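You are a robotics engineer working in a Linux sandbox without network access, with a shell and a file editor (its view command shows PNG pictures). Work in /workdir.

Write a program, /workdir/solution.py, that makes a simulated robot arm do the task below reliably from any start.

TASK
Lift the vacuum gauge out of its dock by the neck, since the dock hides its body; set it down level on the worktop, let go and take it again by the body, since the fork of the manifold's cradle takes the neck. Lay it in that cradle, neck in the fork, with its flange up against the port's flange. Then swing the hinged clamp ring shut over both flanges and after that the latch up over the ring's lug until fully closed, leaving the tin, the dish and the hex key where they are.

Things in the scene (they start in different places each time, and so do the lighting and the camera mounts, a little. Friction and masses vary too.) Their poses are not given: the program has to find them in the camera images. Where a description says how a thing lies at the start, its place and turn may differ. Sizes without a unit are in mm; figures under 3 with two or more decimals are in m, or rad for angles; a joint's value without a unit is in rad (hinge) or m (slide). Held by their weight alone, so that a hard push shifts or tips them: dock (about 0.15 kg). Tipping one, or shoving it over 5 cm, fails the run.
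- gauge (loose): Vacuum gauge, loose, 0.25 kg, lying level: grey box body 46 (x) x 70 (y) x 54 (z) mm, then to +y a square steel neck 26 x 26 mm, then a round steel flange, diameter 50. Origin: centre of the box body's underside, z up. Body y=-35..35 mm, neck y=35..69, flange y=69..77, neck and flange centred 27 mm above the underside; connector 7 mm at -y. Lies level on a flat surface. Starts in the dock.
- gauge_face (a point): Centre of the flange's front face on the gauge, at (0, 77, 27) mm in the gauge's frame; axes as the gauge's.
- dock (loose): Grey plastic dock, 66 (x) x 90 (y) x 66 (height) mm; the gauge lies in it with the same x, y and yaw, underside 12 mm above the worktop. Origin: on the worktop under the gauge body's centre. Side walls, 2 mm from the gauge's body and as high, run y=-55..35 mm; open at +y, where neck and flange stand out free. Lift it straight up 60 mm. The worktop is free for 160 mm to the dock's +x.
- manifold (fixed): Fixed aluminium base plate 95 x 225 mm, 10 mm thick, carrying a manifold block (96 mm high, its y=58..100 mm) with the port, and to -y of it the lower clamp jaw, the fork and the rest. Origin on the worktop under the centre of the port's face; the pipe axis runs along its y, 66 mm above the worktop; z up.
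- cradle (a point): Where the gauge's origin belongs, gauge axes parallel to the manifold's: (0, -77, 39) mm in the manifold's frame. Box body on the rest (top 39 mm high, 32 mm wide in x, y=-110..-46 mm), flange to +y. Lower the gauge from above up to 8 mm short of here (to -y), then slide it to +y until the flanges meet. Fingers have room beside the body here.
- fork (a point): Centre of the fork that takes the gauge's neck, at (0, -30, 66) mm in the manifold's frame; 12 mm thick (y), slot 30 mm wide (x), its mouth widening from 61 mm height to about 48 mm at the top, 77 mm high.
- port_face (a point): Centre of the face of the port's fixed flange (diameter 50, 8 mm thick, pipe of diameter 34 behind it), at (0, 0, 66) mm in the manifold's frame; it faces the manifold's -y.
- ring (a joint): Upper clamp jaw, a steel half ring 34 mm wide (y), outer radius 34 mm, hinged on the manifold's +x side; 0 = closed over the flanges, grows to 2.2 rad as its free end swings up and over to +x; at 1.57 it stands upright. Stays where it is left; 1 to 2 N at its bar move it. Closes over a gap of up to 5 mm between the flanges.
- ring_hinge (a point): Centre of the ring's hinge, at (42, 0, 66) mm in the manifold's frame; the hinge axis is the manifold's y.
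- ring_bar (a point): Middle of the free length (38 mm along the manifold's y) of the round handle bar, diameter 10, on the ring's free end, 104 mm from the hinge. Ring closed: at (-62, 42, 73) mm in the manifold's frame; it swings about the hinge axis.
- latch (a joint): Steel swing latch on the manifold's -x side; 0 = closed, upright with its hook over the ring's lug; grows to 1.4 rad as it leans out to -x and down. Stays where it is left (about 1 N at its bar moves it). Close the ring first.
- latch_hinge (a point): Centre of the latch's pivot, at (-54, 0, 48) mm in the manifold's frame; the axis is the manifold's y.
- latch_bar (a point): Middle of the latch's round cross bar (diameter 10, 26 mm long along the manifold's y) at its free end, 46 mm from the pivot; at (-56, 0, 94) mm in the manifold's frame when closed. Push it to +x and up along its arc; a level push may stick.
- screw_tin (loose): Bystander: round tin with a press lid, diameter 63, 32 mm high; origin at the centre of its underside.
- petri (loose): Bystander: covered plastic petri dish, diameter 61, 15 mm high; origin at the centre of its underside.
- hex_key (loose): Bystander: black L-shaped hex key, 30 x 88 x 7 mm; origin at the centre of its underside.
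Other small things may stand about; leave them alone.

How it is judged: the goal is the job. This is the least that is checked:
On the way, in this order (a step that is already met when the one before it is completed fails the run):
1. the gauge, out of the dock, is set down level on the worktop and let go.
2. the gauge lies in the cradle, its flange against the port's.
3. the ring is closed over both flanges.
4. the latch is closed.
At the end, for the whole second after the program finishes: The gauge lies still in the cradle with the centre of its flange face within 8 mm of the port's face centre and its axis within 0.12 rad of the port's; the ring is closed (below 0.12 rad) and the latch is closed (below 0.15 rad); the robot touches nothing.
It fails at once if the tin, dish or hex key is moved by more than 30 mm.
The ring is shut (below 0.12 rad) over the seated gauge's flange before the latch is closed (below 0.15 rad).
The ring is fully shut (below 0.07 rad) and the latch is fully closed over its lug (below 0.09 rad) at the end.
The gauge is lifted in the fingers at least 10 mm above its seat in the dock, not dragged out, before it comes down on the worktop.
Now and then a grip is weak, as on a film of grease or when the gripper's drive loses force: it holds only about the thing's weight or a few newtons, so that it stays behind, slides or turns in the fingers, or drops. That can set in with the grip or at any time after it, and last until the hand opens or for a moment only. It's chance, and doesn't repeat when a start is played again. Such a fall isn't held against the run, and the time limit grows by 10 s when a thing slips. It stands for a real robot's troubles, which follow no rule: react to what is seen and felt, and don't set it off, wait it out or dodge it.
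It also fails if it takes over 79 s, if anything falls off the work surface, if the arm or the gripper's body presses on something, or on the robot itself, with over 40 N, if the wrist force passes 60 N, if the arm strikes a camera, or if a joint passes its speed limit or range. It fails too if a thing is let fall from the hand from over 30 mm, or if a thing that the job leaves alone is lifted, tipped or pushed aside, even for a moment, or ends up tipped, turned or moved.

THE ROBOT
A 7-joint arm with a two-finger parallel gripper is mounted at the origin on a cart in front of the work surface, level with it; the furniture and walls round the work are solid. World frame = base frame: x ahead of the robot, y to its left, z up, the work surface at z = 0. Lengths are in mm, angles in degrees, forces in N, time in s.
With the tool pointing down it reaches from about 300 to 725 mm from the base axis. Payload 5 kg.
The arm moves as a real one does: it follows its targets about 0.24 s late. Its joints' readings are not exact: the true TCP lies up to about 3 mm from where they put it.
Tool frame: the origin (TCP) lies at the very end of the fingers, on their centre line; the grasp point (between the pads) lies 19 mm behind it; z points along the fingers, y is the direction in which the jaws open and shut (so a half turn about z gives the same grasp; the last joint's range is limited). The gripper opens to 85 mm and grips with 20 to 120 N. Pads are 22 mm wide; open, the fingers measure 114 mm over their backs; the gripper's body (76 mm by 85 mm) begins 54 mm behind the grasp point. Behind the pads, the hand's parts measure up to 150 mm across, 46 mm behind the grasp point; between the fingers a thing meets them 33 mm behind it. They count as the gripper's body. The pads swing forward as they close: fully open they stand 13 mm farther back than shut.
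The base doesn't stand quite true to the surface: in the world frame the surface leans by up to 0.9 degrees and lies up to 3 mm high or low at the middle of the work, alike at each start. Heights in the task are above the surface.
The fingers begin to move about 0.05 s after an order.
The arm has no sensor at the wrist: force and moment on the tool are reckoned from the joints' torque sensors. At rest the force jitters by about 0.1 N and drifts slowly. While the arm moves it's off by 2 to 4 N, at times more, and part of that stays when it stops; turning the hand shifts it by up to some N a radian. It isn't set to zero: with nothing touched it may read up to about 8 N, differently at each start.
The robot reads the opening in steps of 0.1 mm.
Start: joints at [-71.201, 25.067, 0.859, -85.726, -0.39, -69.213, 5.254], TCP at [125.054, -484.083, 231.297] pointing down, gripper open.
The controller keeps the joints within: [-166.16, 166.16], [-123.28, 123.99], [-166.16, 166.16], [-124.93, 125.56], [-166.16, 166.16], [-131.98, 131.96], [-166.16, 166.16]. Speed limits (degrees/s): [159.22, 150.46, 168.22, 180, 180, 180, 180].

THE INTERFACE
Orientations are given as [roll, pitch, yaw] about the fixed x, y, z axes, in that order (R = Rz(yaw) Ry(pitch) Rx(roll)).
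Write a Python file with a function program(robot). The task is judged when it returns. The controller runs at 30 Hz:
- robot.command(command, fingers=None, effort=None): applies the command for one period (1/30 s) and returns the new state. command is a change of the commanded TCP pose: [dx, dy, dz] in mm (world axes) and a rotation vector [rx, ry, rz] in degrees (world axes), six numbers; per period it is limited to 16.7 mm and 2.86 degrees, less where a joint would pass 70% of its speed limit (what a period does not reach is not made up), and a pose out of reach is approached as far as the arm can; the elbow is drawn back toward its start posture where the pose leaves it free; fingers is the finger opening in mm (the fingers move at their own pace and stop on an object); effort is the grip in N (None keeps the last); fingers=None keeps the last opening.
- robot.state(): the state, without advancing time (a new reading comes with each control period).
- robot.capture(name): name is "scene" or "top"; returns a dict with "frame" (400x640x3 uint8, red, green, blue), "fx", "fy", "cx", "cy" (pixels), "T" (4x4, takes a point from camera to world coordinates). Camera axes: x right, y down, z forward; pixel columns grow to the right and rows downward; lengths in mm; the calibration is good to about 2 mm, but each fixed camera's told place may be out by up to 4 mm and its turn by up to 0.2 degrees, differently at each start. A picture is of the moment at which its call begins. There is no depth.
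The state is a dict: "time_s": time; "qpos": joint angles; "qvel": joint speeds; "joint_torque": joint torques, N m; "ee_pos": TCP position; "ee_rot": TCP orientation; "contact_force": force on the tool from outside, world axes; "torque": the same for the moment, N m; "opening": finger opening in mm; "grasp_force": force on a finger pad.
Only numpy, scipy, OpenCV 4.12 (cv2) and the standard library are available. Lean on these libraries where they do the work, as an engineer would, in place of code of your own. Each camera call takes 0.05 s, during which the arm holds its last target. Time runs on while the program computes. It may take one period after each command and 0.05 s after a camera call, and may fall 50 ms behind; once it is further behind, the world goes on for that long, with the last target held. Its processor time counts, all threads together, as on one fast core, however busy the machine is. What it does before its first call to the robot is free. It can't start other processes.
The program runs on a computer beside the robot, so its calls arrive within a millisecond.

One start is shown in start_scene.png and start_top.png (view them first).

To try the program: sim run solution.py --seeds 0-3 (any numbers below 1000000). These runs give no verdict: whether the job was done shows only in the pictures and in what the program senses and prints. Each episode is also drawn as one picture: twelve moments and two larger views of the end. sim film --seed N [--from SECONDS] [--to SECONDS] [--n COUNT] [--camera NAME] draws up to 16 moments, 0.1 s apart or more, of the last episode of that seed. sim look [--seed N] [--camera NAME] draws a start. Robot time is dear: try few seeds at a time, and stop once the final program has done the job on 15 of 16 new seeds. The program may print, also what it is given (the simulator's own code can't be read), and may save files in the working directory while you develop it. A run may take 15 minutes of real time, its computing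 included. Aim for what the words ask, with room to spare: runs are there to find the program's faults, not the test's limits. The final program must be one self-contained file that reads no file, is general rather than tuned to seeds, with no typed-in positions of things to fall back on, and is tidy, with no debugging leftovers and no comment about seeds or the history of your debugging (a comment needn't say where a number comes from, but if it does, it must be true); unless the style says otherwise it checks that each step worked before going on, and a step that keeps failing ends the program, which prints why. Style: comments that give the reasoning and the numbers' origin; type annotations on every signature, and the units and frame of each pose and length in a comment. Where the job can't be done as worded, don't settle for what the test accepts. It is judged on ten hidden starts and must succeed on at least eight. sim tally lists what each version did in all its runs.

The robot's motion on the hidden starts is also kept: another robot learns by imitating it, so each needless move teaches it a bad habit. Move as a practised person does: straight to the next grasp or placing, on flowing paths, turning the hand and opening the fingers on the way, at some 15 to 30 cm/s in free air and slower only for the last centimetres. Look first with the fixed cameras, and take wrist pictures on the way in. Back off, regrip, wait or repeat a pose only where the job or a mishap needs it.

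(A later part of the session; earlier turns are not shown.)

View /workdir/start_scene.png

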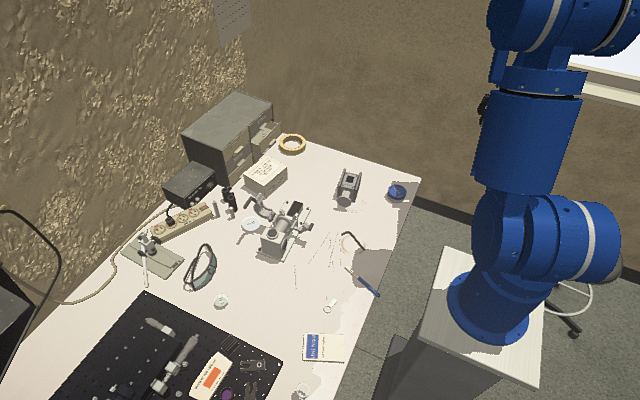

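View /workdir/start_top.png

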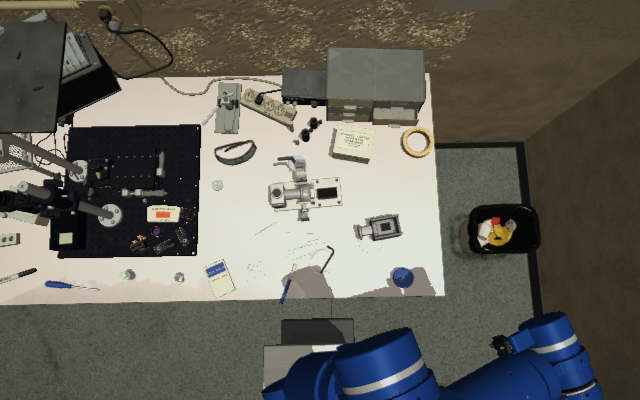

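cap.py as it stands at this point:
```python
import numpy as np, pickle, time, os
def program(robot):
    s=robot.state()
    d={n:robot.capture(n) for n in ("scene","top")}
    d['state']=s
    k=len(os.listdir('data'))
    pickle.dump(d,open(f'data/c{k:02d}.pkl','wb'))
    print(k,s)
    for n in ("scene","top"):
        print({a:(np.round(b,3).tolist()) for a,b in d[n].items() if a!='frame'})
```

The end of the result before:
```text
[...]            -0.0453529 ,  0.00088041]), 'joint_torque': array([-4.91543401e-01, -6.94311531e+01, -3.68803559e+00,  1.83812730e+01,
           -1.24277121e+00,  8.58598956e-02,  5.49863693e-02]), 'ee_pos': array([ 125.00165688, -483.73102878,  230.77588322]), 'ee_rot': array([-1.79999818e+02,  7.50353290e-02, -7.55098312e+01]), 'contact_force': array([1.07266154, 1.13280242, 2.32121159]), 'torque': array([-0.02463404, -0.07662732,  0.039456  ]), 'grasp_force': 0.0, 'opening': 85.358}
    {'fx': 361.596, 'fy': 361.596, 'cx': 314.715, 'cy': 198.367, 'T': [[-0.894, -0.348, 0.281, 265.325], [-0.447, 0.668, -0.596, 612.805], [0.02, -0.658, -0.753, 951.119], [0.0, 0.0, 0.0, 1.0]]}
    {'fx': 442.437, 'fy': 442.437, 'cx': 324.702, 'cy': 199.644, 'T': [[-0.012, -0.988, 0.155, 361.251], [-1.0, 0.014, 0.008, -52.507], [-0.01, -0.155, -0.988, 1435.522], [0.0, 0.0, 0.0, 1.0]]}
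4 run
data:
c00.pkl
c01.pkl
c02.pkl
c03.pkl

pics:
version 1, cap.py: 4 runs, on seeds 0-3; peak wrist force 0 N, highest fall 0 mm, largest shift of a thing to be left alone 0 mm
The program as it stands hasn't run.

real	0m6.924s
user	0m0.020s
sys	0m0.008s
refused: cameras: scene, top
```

```bash
cd /workdir; cat > view.py <<'E'
import pickle,cv2,numpy as np,sys
def proj(c,P):
    T=np.linalg.inv(c['T']); q=np.atleast_2d(P)@T[:3,:3].T+T[:3,3]
    return np.c_[c['fx']*q[:,0]/q[:,2]+c['cx'],c['fy']*q[:,1]/q[:,2]+c['cy']]
for n in('top','scene'):
    ims=[]
    for k in range(4):
        c=pickle.load(open(f'data/c{k:02d}.pkl','rb'))[n]
        u,v=proj(c,[550,-80,0])[0].astype(int)
        im=c['frame'][v-75:v+75,u-110:u+110,::-1]
        ims.append(cv2.resize(im,None,fx=4,fy=4,interpolation=cv2.INTER_CUBIC))
    cv2.imwrite(f'v_{n}.png',np.vstack([np.hstack(ims[:2]),np.hstack(ims[2:])]))
E
python3 view.py; sim look --seed 1; ls pics
```

View /workdir/v_top.png

View /workdir/v_scene.png

```text
picture: /workdir/pics/look_2.png
look_2.png
```

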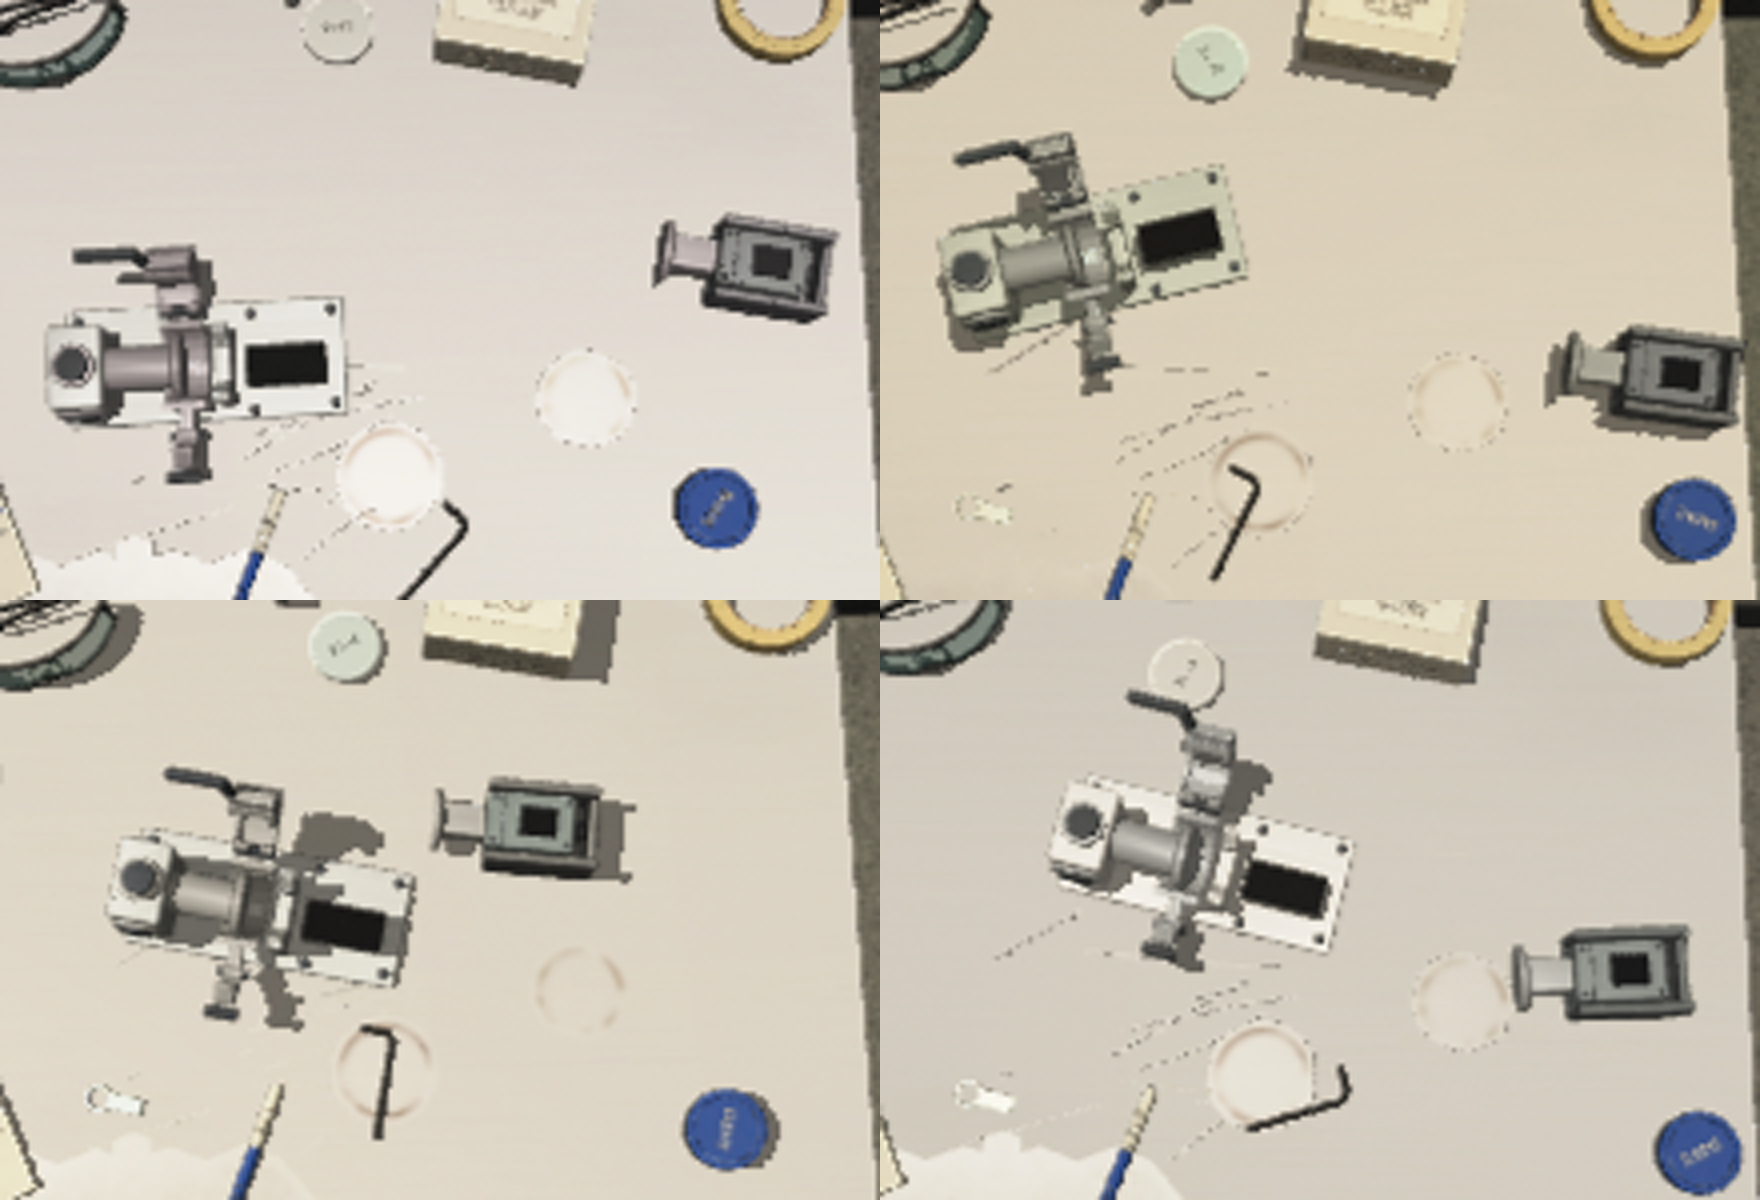

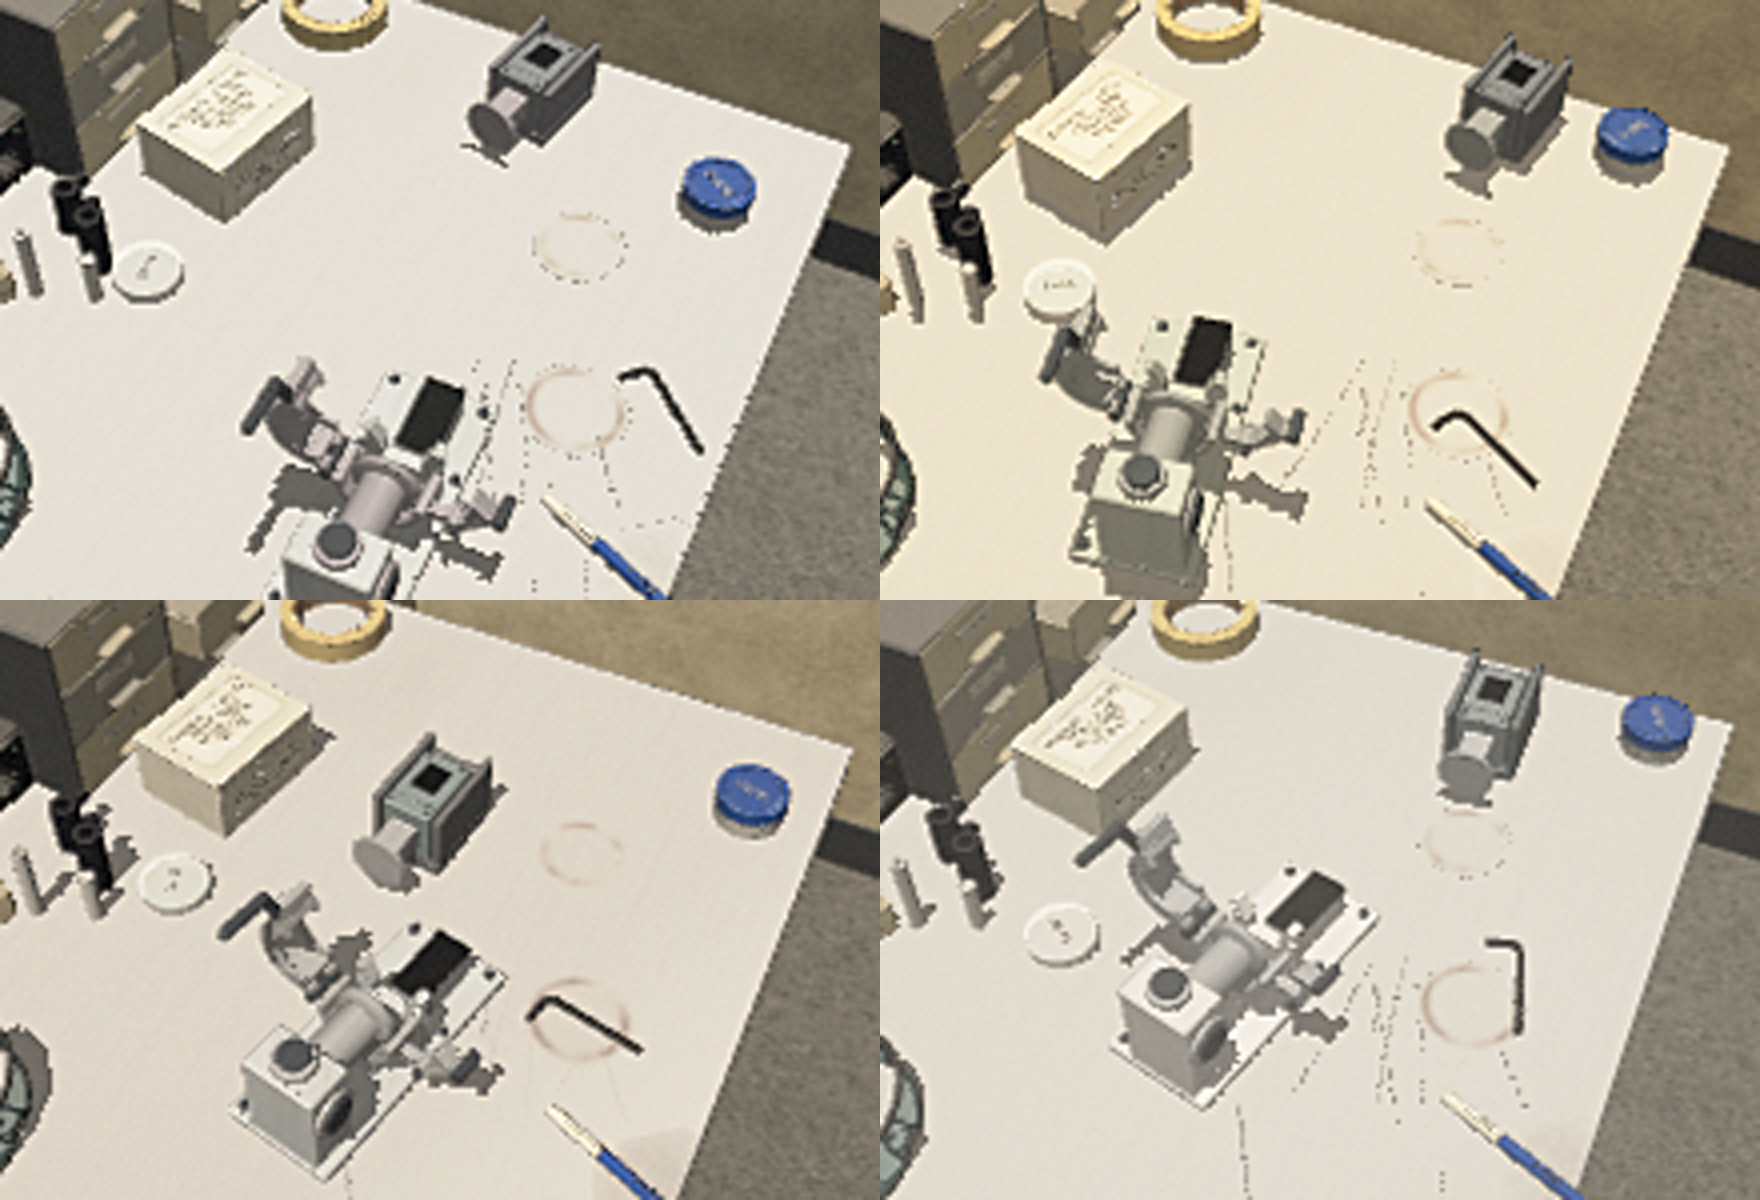

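View /workdir/pics/look_2.png

```bash
cd /workdir; sim run cap.py --seeds 4-23 | grep -c ran; ls data; python3 -c "
import cv2;print(cv2.imread('pics/look_2.png').shape)
import scipy;print(scipy.__version__)
import matplotlib"
```

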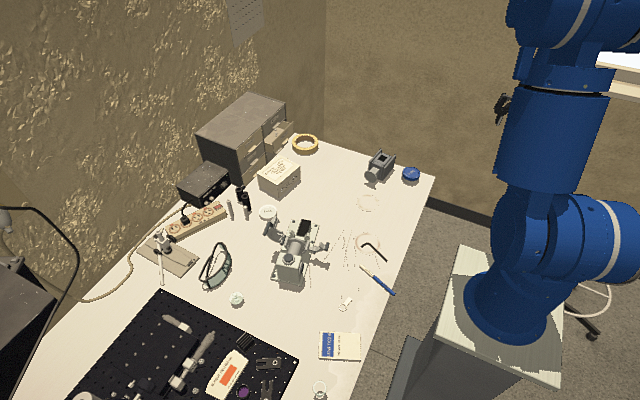

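```text
20
c00.pkl
c01.pkl
c02.pkl
c03.pkl
c04.pkl
c05.pkl
c06.pkl
c07.pkl
c08.pkl
c09.pkl
c10.pkl
c11.pkl
c12.pkl
c13.pkl
c14.pkl
c15.pkl
c16.pkl
c17.pkl
c18.pkl
c19.pkl
c20.pkl
c21.pkl
c22.pkl
c23.pkl
(400, 640, 3)
1.16.1
Traceback (most recent call last):
  File "<string>", line 4, in <module>
    import matplotlib
ModuleNotFoundError: No module named 'matplotlib'
```

```bash
cd /workdir; cat > view.py <<'E'
import pickle,cv2,numpy as np,sys
def proj(c,P):
    T=np.linalg.inv(c['T']); q=np.atleast_2d(P)@T[:3,:3].T+T[:3,3]
    return np.c_[c['fx']*q[:,0]/q[:,2]+c['cx'],c['fy']*q[:,1]/q[:,2]+c['cy']]
if __name__=='__main__':
  for n in('top','scene'):
    ims=[]
    for k in range(4,24):
        c=pickle.load(open(f'data/c{k:02d}.pkl','rb'))[n]
        u,v=proj(c,[550,-80,0])[0].astype(int)
        im=c['frame'][v-80:v+90,u-115:u+115,::-1]
        ims.append(cv2.resize(im,None,fx=2,fy=2,interpolation=cv2.INTER_CUBIC))
    cv2.imwrite(f'v_{n}.png',np.vstack([np.hstack(ims[i:i+4]) for i in range(0,20,4)]))
E
python3 view.py
```

View /workdir/v_top.png

View /workdir/v_scene.png

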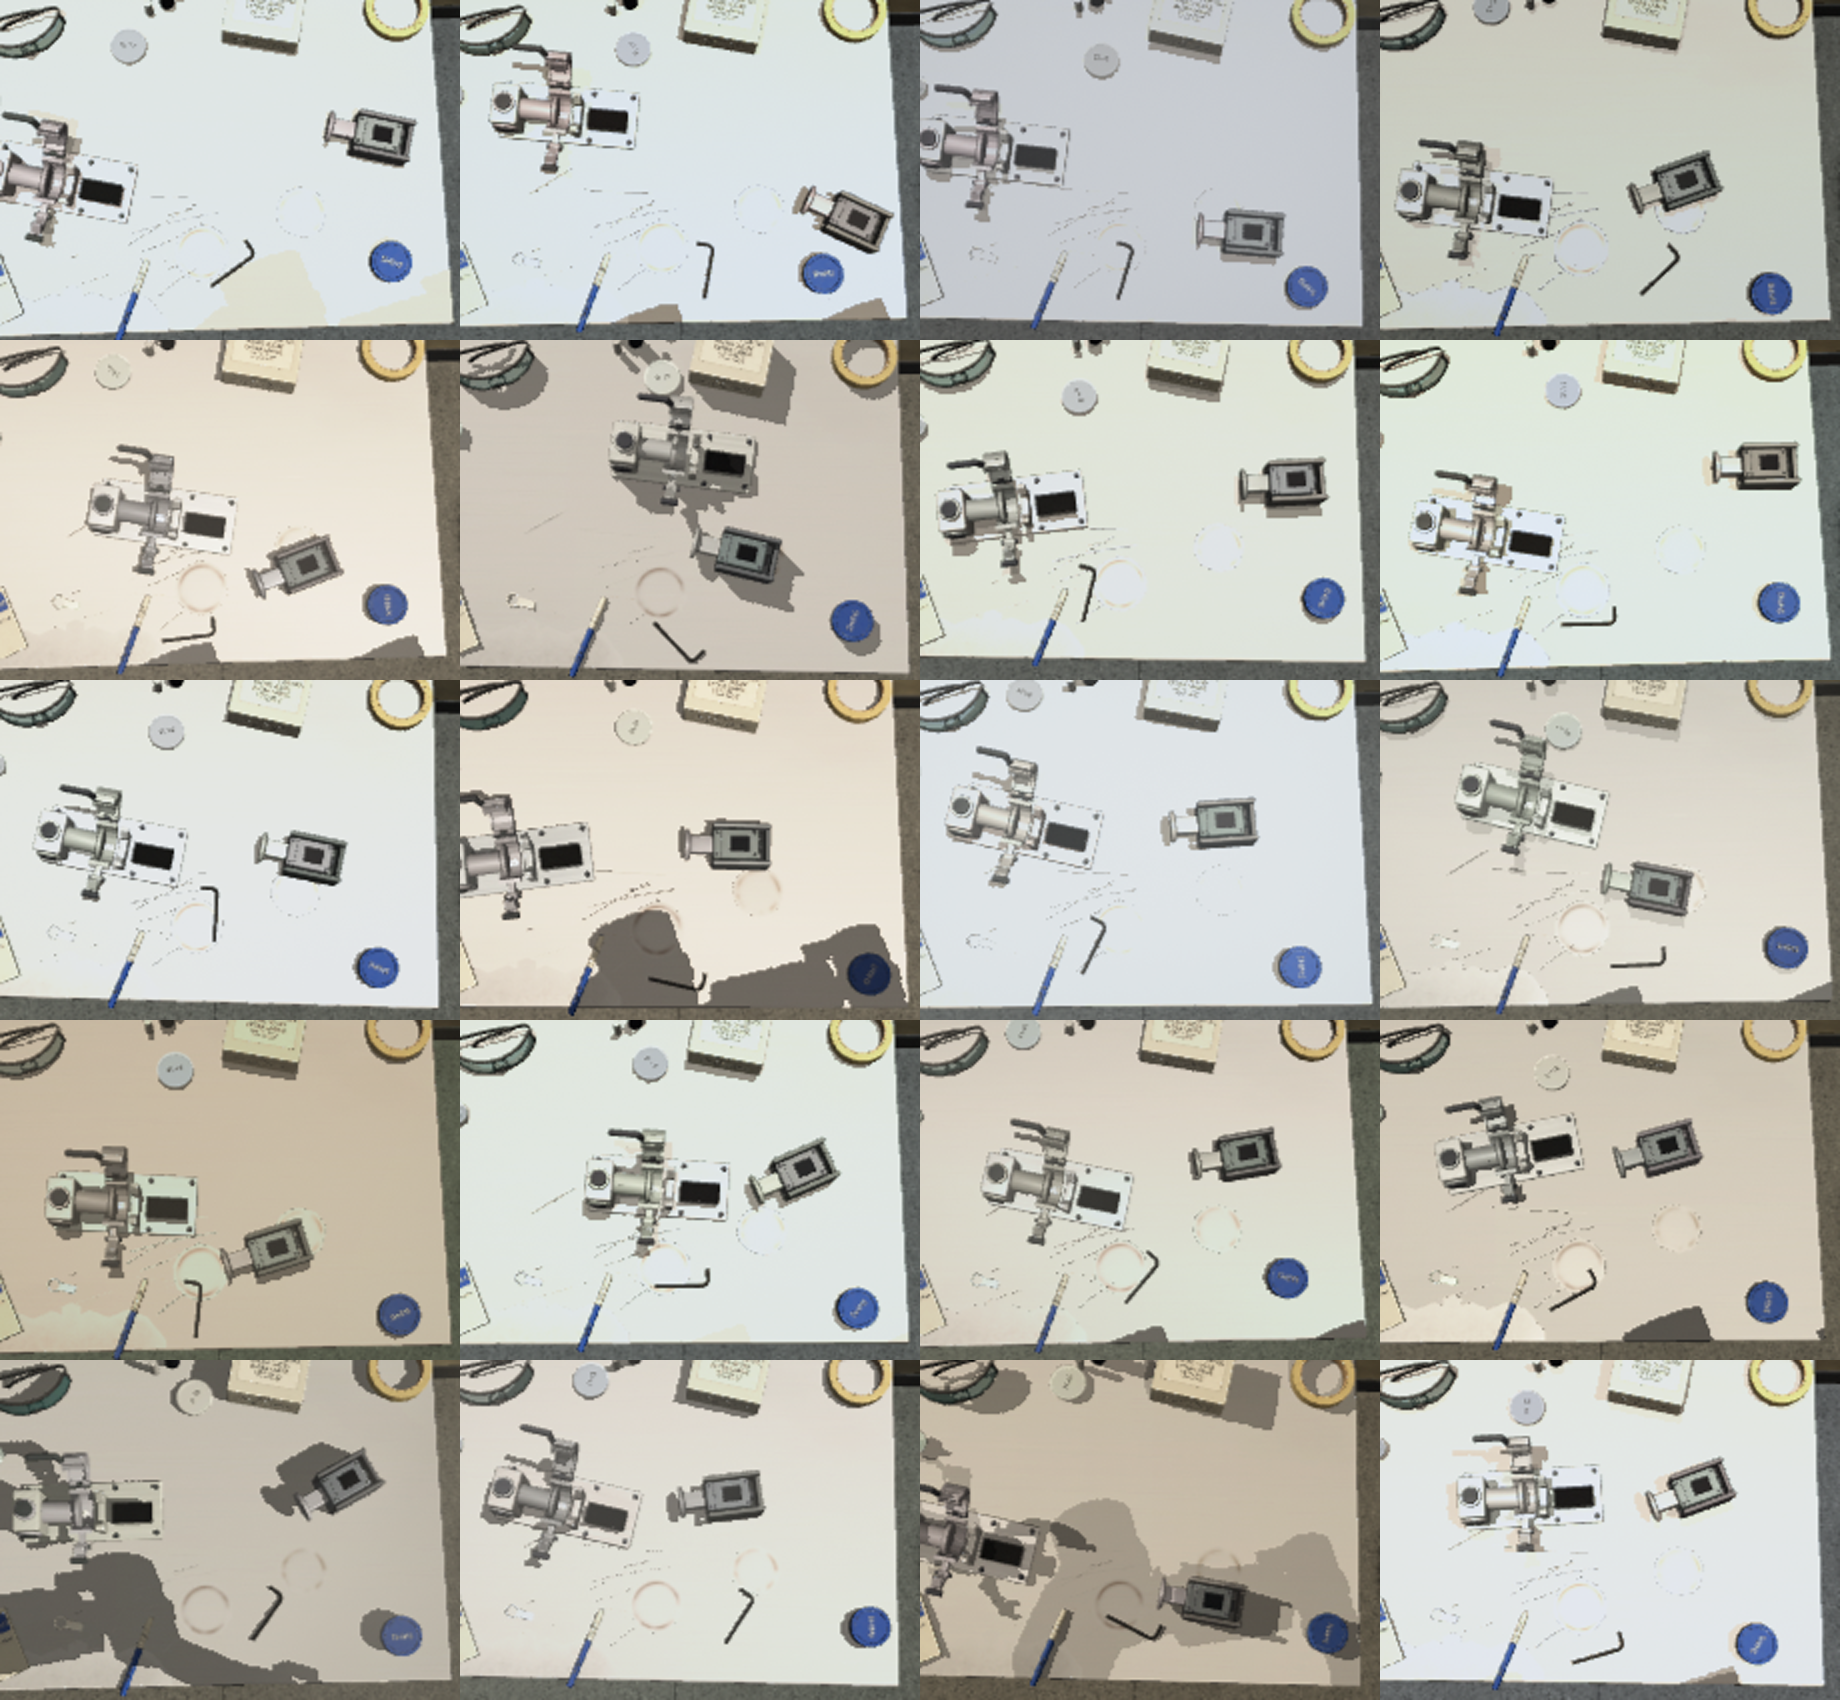

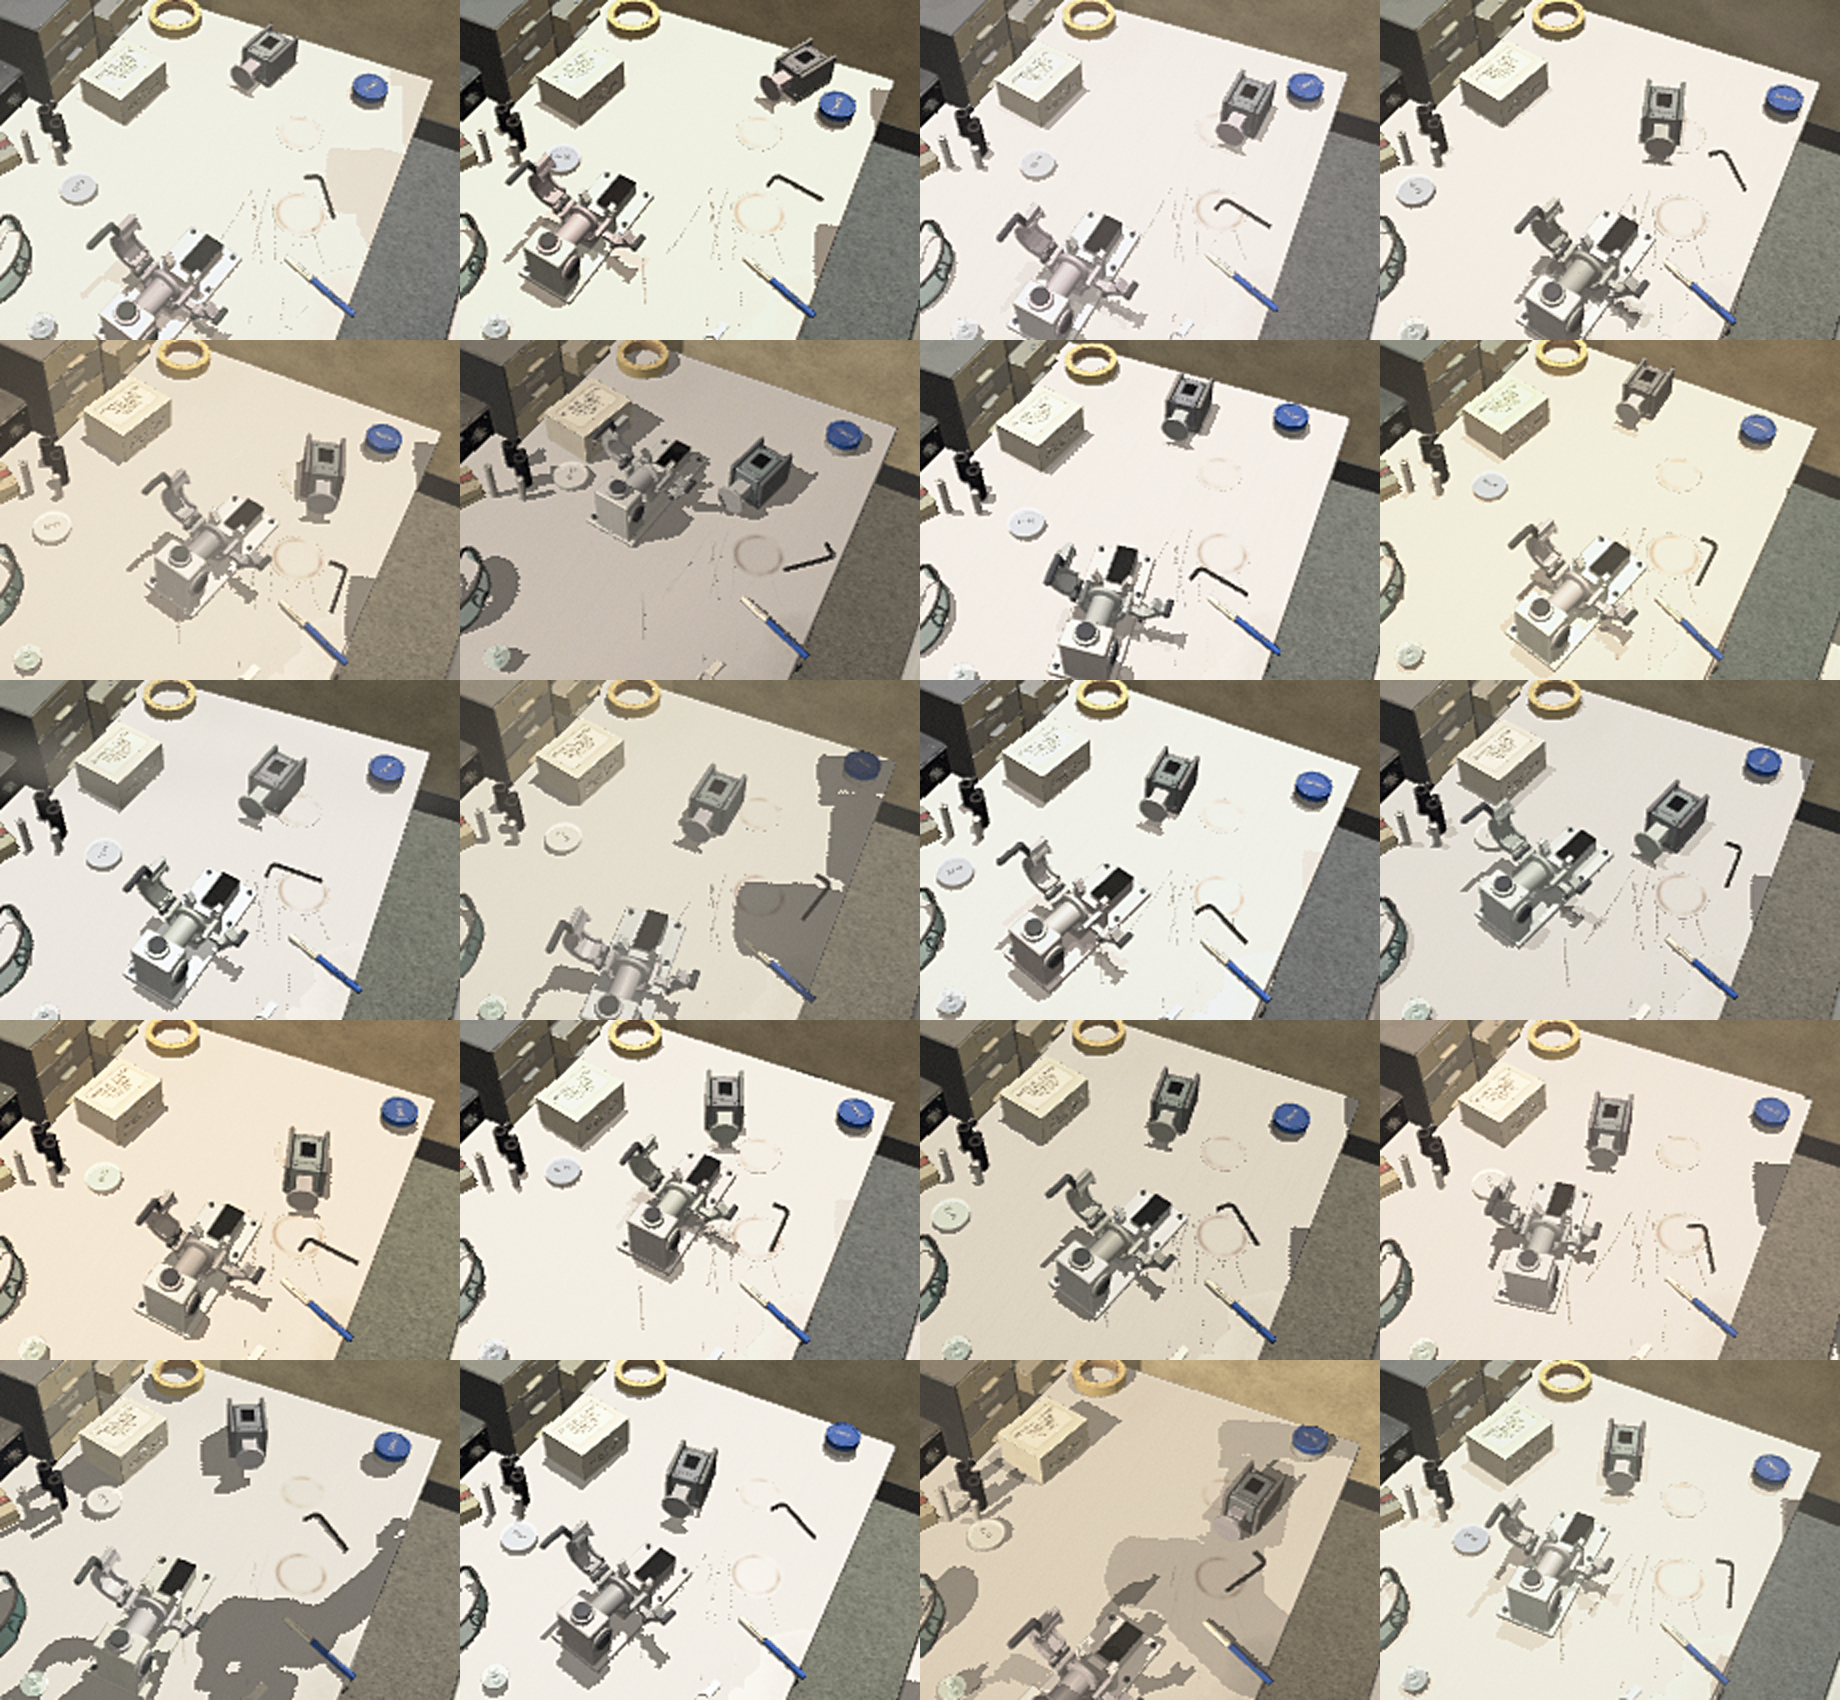

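```bash
cd /workdir; mkdir -p log; cat > t1.py <<'E'
import numpy as np, pickle
from scipy.spatial.transform import Rotation as Ro
def program(robot):
    s=robot.state(); p=s['ee_pos'].copy(); R=Ro.from_euler('xyz',s['ee_rot'],degrees=True)
    L=[];C=[]
    def go(q,yaw,T,f=None):
        nonlocal p,R
        Rt=Ro.from_euler('xyz',[180,0,yaw],degrees=True); rv=(Rt*R.inv()).as_rotvec(degrees=True); d=np.array(q)-p
        n=int(T*30); u=np.linspace(0,1,n+1); u=u**3*(10-15*u+6*u*u)
        for k in np.diff(u):
            p=p+d*k; s=robot.command(np.r_[d*k,rv*k],f); L.append((p.copy(),s))
        R=Rt
        for i in range(30): s=robot.command(np.zeros(6)); L.append((p.copy(),s))
        C.append((s,robot.capture('scene'),robot.capture('top')))
        print(np.round(p,1),np.round(s['ee_pos'],2),np.round(s['ee_rot'],2),np.round(s['qpos']),np.round(s['contact_force'],1),s['opening'])
    go([620,-220,200],-90,3,60)
    go([620,-220,60],-90,1.5,60)
    go([620,-220,200],-90,1.5,0)
    go([540,0,200],-90,1.5,30)
    pickle.dump((L,C),open('log/t1.pkl','wb'))
E
sim run t1.py --seeds 1 --film; ls pics
```

```text
seed 1: ran (13.2 s)
  peaks (forces smoothed over 0.04 s; joint_speed as a share of its limit): {'wrist_N': 1.01, 'joint_speed': 0.27}
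  printed:
    [ 620. -220.  200.] [ 620.34 -220.04  200.53] [-1.7999e+02 -8.0000e-02 -8.9970e+01] [-22.  46.  13. -53. -10. -82.  79.] [-1.9 -0.2 -0.9] 60.032000000000004
    [ 620. -220.   60.] [ 619.86 -220.28   60.42] [ 1.7998e+02 -7.0000e-02 -9.0060e+01] [-21.  54.  10. -63.  -9. -64.  79.] [-2.4 -2.   0.6] 60.032000000000004
    [ 620. -220.  200.] [ 620.04 -220.34  200.5 ] [ 1.800e+02 -7.000e-02 -8.998e+01] [-21.  46.  13. -53.  -9. -82.  79.] [-1.1 -2.1  0.7] 0.0
    [540.  -0. 200.] [ 5.3949e+02 -4.4000e-01  2.0060e+02] [ 1.7997e+02 -8.0000e-02 -9.0130e+01] [  1.  31.   5. -82.  -3. -68.  97.] [ 1.3 -2.9 -1.5] 30.016000000000002
seed 1 drawn, picture: /workdir/pics/film_25_1.png
1 run
film_25_1.png
look_2.png
```

View /workdir/pics/film_25_1.png

```bash
cd /workdir; cat > v2.py <<'E'
import pickle,cv2,numpy as np
from view import proj
L,C=pickle.load(open('log/t1.pkl','rb'))
rows=[]
for j in (1,2):
    ims=[]
    for c in C:
        u,v=proj(c[j],c[0]['ee_pos']+[0,0,20])[0].astype(int)
        im=cv2.getRectSubPix(c[j]['frame'],(90,110),(float(u),float(v)))[...,::-1]
        im=cv2.resize(im,None,fx=5,fy=5,interpolation=cv2.INTER_CUBIC); 
        q=(proj(c[j],c[0]['ee_pos'])[0]-[u,v])*5+[225,275]; cv2.circle(im,tuple(q.astype(int)),3,(0,0,255),-1)
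        ims.append(im)
    rows.append(np.hstack(ims))
cv2.imwrite('v.png',np.vstack(rows))
np.set_printoptions(precision=2,suppress=True,linewidth=200)
for p,s in L[118:200:2]: print(round(s['time_s'],3),p,s['ee_pos'],s['contact_force'],s['torque'])
for p,s in L[195:235:2]: print(round(s['time_s'],3),s['opening'],s['grasp_force'])
E
python3 v2.py; sim film --seed 1 --camera foo
```

View /workdir/v.png

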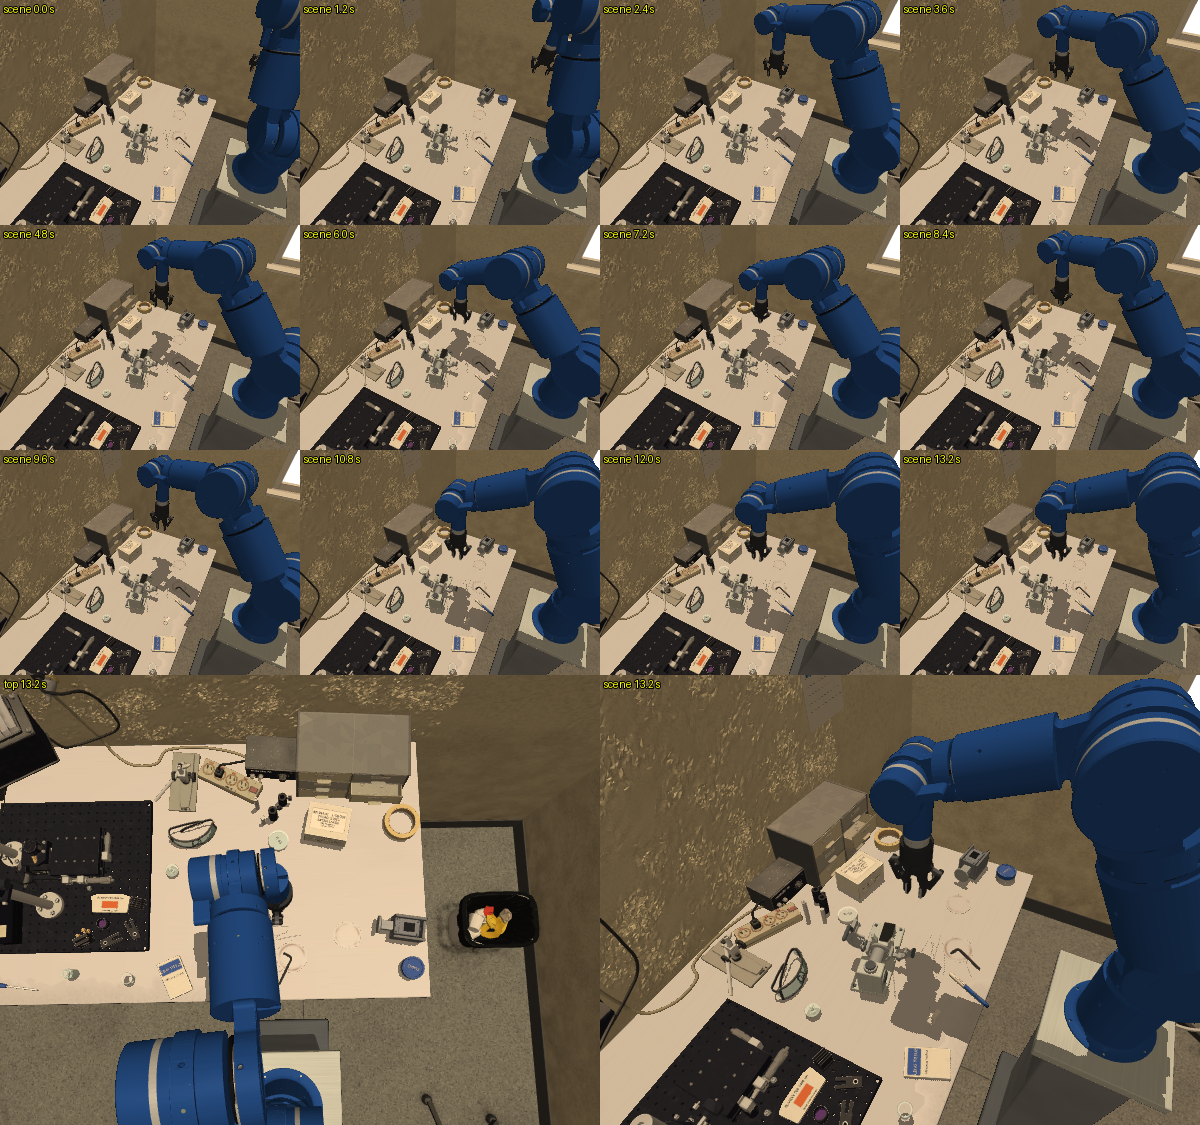

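```text
3.967 [ 620. -220.  200.] [ 620.31 -220.06  200.53] [-1.65 -0.41 -0.79] [ 0.06  0.02 -0.14]
4.133 [ 620.   -220.    199.99] [ 620.42 -219.93  200.51] [-1.95 -0.37 -1.31] [ 0.09  0.02 -0.16]
4.2 [ 620.   -220.    199.63] [ 620.45 -219.89  200.5 ] [-2.01 -0.37 -1.15] [ 0.09  0.01 -0.15]
4.267 [ 620.   -220.    198.39] [ 620.46 -219.85  200.47] [-2.12 -0.3  -1.11] [ 0.1   0.03 -0.16]
4.333 [ 620.   -220.    195.88] [ 620.46 -219.8   200.38] [-2.13 -0.13 -1.2 ] [ 0.09  0.03 -0.17]
4.4 [ 620.   -220.    191.89] [ 620.45 -219.7   200.15] [-2.37 -0.34 -1.28] [ 0.12  0.02 -0.18]
4.467 [ 620.   -220.    186.32] [ 620.4  -219.53  199.62] [-2.44 -0.6  -1.49] [ 0.11  0.03 -0.17]
4.533 [ 620.   -220.    179.18] [ 621.48 -219.57  198.06] [-2.19 -0.73 -1.48] [ 0.14 -0.01 -0.16]
4.6 [ 620.   -220.    170.62] [ 622.07 -219.74  194.04] [-1.82 -1.   -0.53] [ 0.05  0.03 -0.17]
4.667 [ 620.   -220.    160.83] [ 621.22 -219.87  188.03] [-2.13 -1.04 -0.47] [ 0.04  0.03 -0.15]
4.733 [ 620.   -220.    150.09] [ 620.49 -220.32  180.82] [-1.65 -1.02 -0.79] [ 0.06  0.02 -0.1 ]
4.8 [ 620.   -220.    138.72] [ 620.27 -220.57  172.64] [-0.29 -0.51  0.5 ] [-0.03  0.02 -0.01]
4.867 [ 620.   -220.    127.08] [ 620.26 -220.59  163.49] [ 0.05 -2.34  1.35] [-0.15  0.03  0.04]
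4.933 [ 620.   -220.    115.54] [ 620.25 -220.52  153.57] [-1.33 -2.65  0.29] [-0.06  0.03 -0.04]
5.0 [ 620.   -220.    104.44] [ 620.27 -220.44  143.03] [-1.36 -3.79  0.09] [-0.06  0.04 -0.03]
5.067 [ 620.   -220.     94.14] [ 620.2  -220.41  132.12] [-0.65 -2.48  0.  ] [-0.05  0.01  0.01]
5.133 [ 620.   -220.     84.93] [ 620.06 -220.4   121.11] [ 0.45 -1.24  1.32] [-0.14  0.02  0.05]
5.2 [ 620.   -220.     77.06] [ 619.88 -220.37  110.35] [ 0.06 -0.71  1.22] [-0.14  0.03  0.02]
5.267 [ 620.  -220.    70.7] [ 619.68 -220.32  100.15] [-0.5   0.12  0.31] [-0.04  0.03 -0.03]
5.333 [ 620.   -220.     65.92] [ 619.6  -220.23   90.85] [-0.85 -0.26  0.26] [-0.07  0.03 -0.04]
5.4 [ 620.   -220.     62.69] [ 619.59 -220.17   82.75] [-0.33 -2.07  1.43] [-0.19  0.04  0.01]
5.467 [ 620.   -220.     60.86] [ 619.59 -220.14   76.07] [-1.22 -2.64  0.87] [-0.15  0.06 -0.02]
5.533 [ 620.   -220.     60.11] [ 619.64 -220.13   70.89] [-0.39 -1.82  0.54] [-0.09  0.02 -0.01]
5.6 [ 620. -220.   60.] [ 619.73 -220.16   67.16] [-2.15 -1.81  0.18] [-0.08  0.06 -0.12]
5.667 [ 620. -220.   60.] [ 619.86 -220.23   64.73] [-2.21 -2.35  0.25] [-0.09  0.06 -0.11]
5.733 [ 620. -220.   60.] [ 620.04 -220.32   63.3 ] [-2.02 -2.07  0.85] [-0.13  0.07 -0.11]
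5.8 [ 620. -220.   60.] [ 620.21 -220.43   62.52] [-1.81 -2.67  0.89] [-0.14  0.06 -0.07]
5.867 [ 620. -220.   60.] [ 620.31 -220.53   62.07] [-1.77 -2.64  0.79] [-0.12  0.05 -0.1 ]
5.933 [ 620. -220.   60.] [ 620.34 -220.61   61.74] [-2.16 -2.41  0.73] [-0.12  0.08 -0.13]
6.0 [ 620. -220.   60.] [ 620.3  -220.68   61.47] [-2.95 -2.62  0.96] [-0.13  0.09 -0.16]
6.067 [ 620. -220.   60.] [ 620.27 -220.43   61.17] [-2.1  -2.21  0.7 ] [-0.12  0.08 -0.1 ]
6.133 [ 620. -220.   60.] [ 620.21 -220.32   60.94] [-2.15 -2.21  0.71] [-0.12  0.08 -0.14]
6.2 [ 620. -220.   60.] [ 620.15 -220.34   60.78] [-2.59 -2.14  0.88] [-0.12  0.08 -0.15]
6.267 [ 620. -220.   60.] [ 620.09 -220.33   60.67] [-2.84 -2.15  0.66] [-0.1   0.08 -0.17]
6.333 [ 620. -220.   60.] [ 620.04 -220.32   60.59] [-2.97 -1.85  0.66] [-0.12  0.09 -0.18]
6.4 [ 620. -220.   60.] [ 619.99 -220.32   60.54] [-2.99 -2.3   0.84] [-0.11  0.09 -0.19]
6.467 [ 620. -220.   60.] [ 619.95 -220.3    60.5 ] [-2.82 -2.02  0.56] [-0.1   0.07 -0.18]
6.533 [ 620. -220.   60.] [ 619.9  -220.29   60.46] [-2.78 -2.12  0.52] [-0.11  0.08 -0.17]
6.6 [ 620. -220.   60.] [ 619.86 -220.28   60.42] [-2.42 -1.97  0.6 ] [-0.11  0.08 -0.15]
6.767 [ 620.   -220.     60.11] [ 619.77 -220.25   60.34] [-2.48 -2.15  0.76] [-0.12  0.08 -0.15]
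6.833 [ 620.   -220.     60.86] [ 619.75 -220.24   60.33] [-2.54 -2.07  0.61] [-0.11  0.08 -0.15]
6.733 60.032000000000004 0.0
6.8 54.136 0.0
6.867 44.354000000000006 0.0
6.933 34.304 0.0
7.0 24.254 0.0
7.067 14.204 0.0
7.133 4.154 0.0
7.2 0.0 0.0
7.267 0.0 0.0
7.333 0.0 0.0
7.4 0.0 0.0
7.467 0.0 0.0
7.533 0.0 0.0
7.6 0.0 0.0
7.667 0.0 0.0
7.733 0.0 0.0
7.8 0.0 0.0
7.867 0.0 0.0
7.933 0.0 0.0
8.0 0.0 0.0
refused: cameras: scene, top
```

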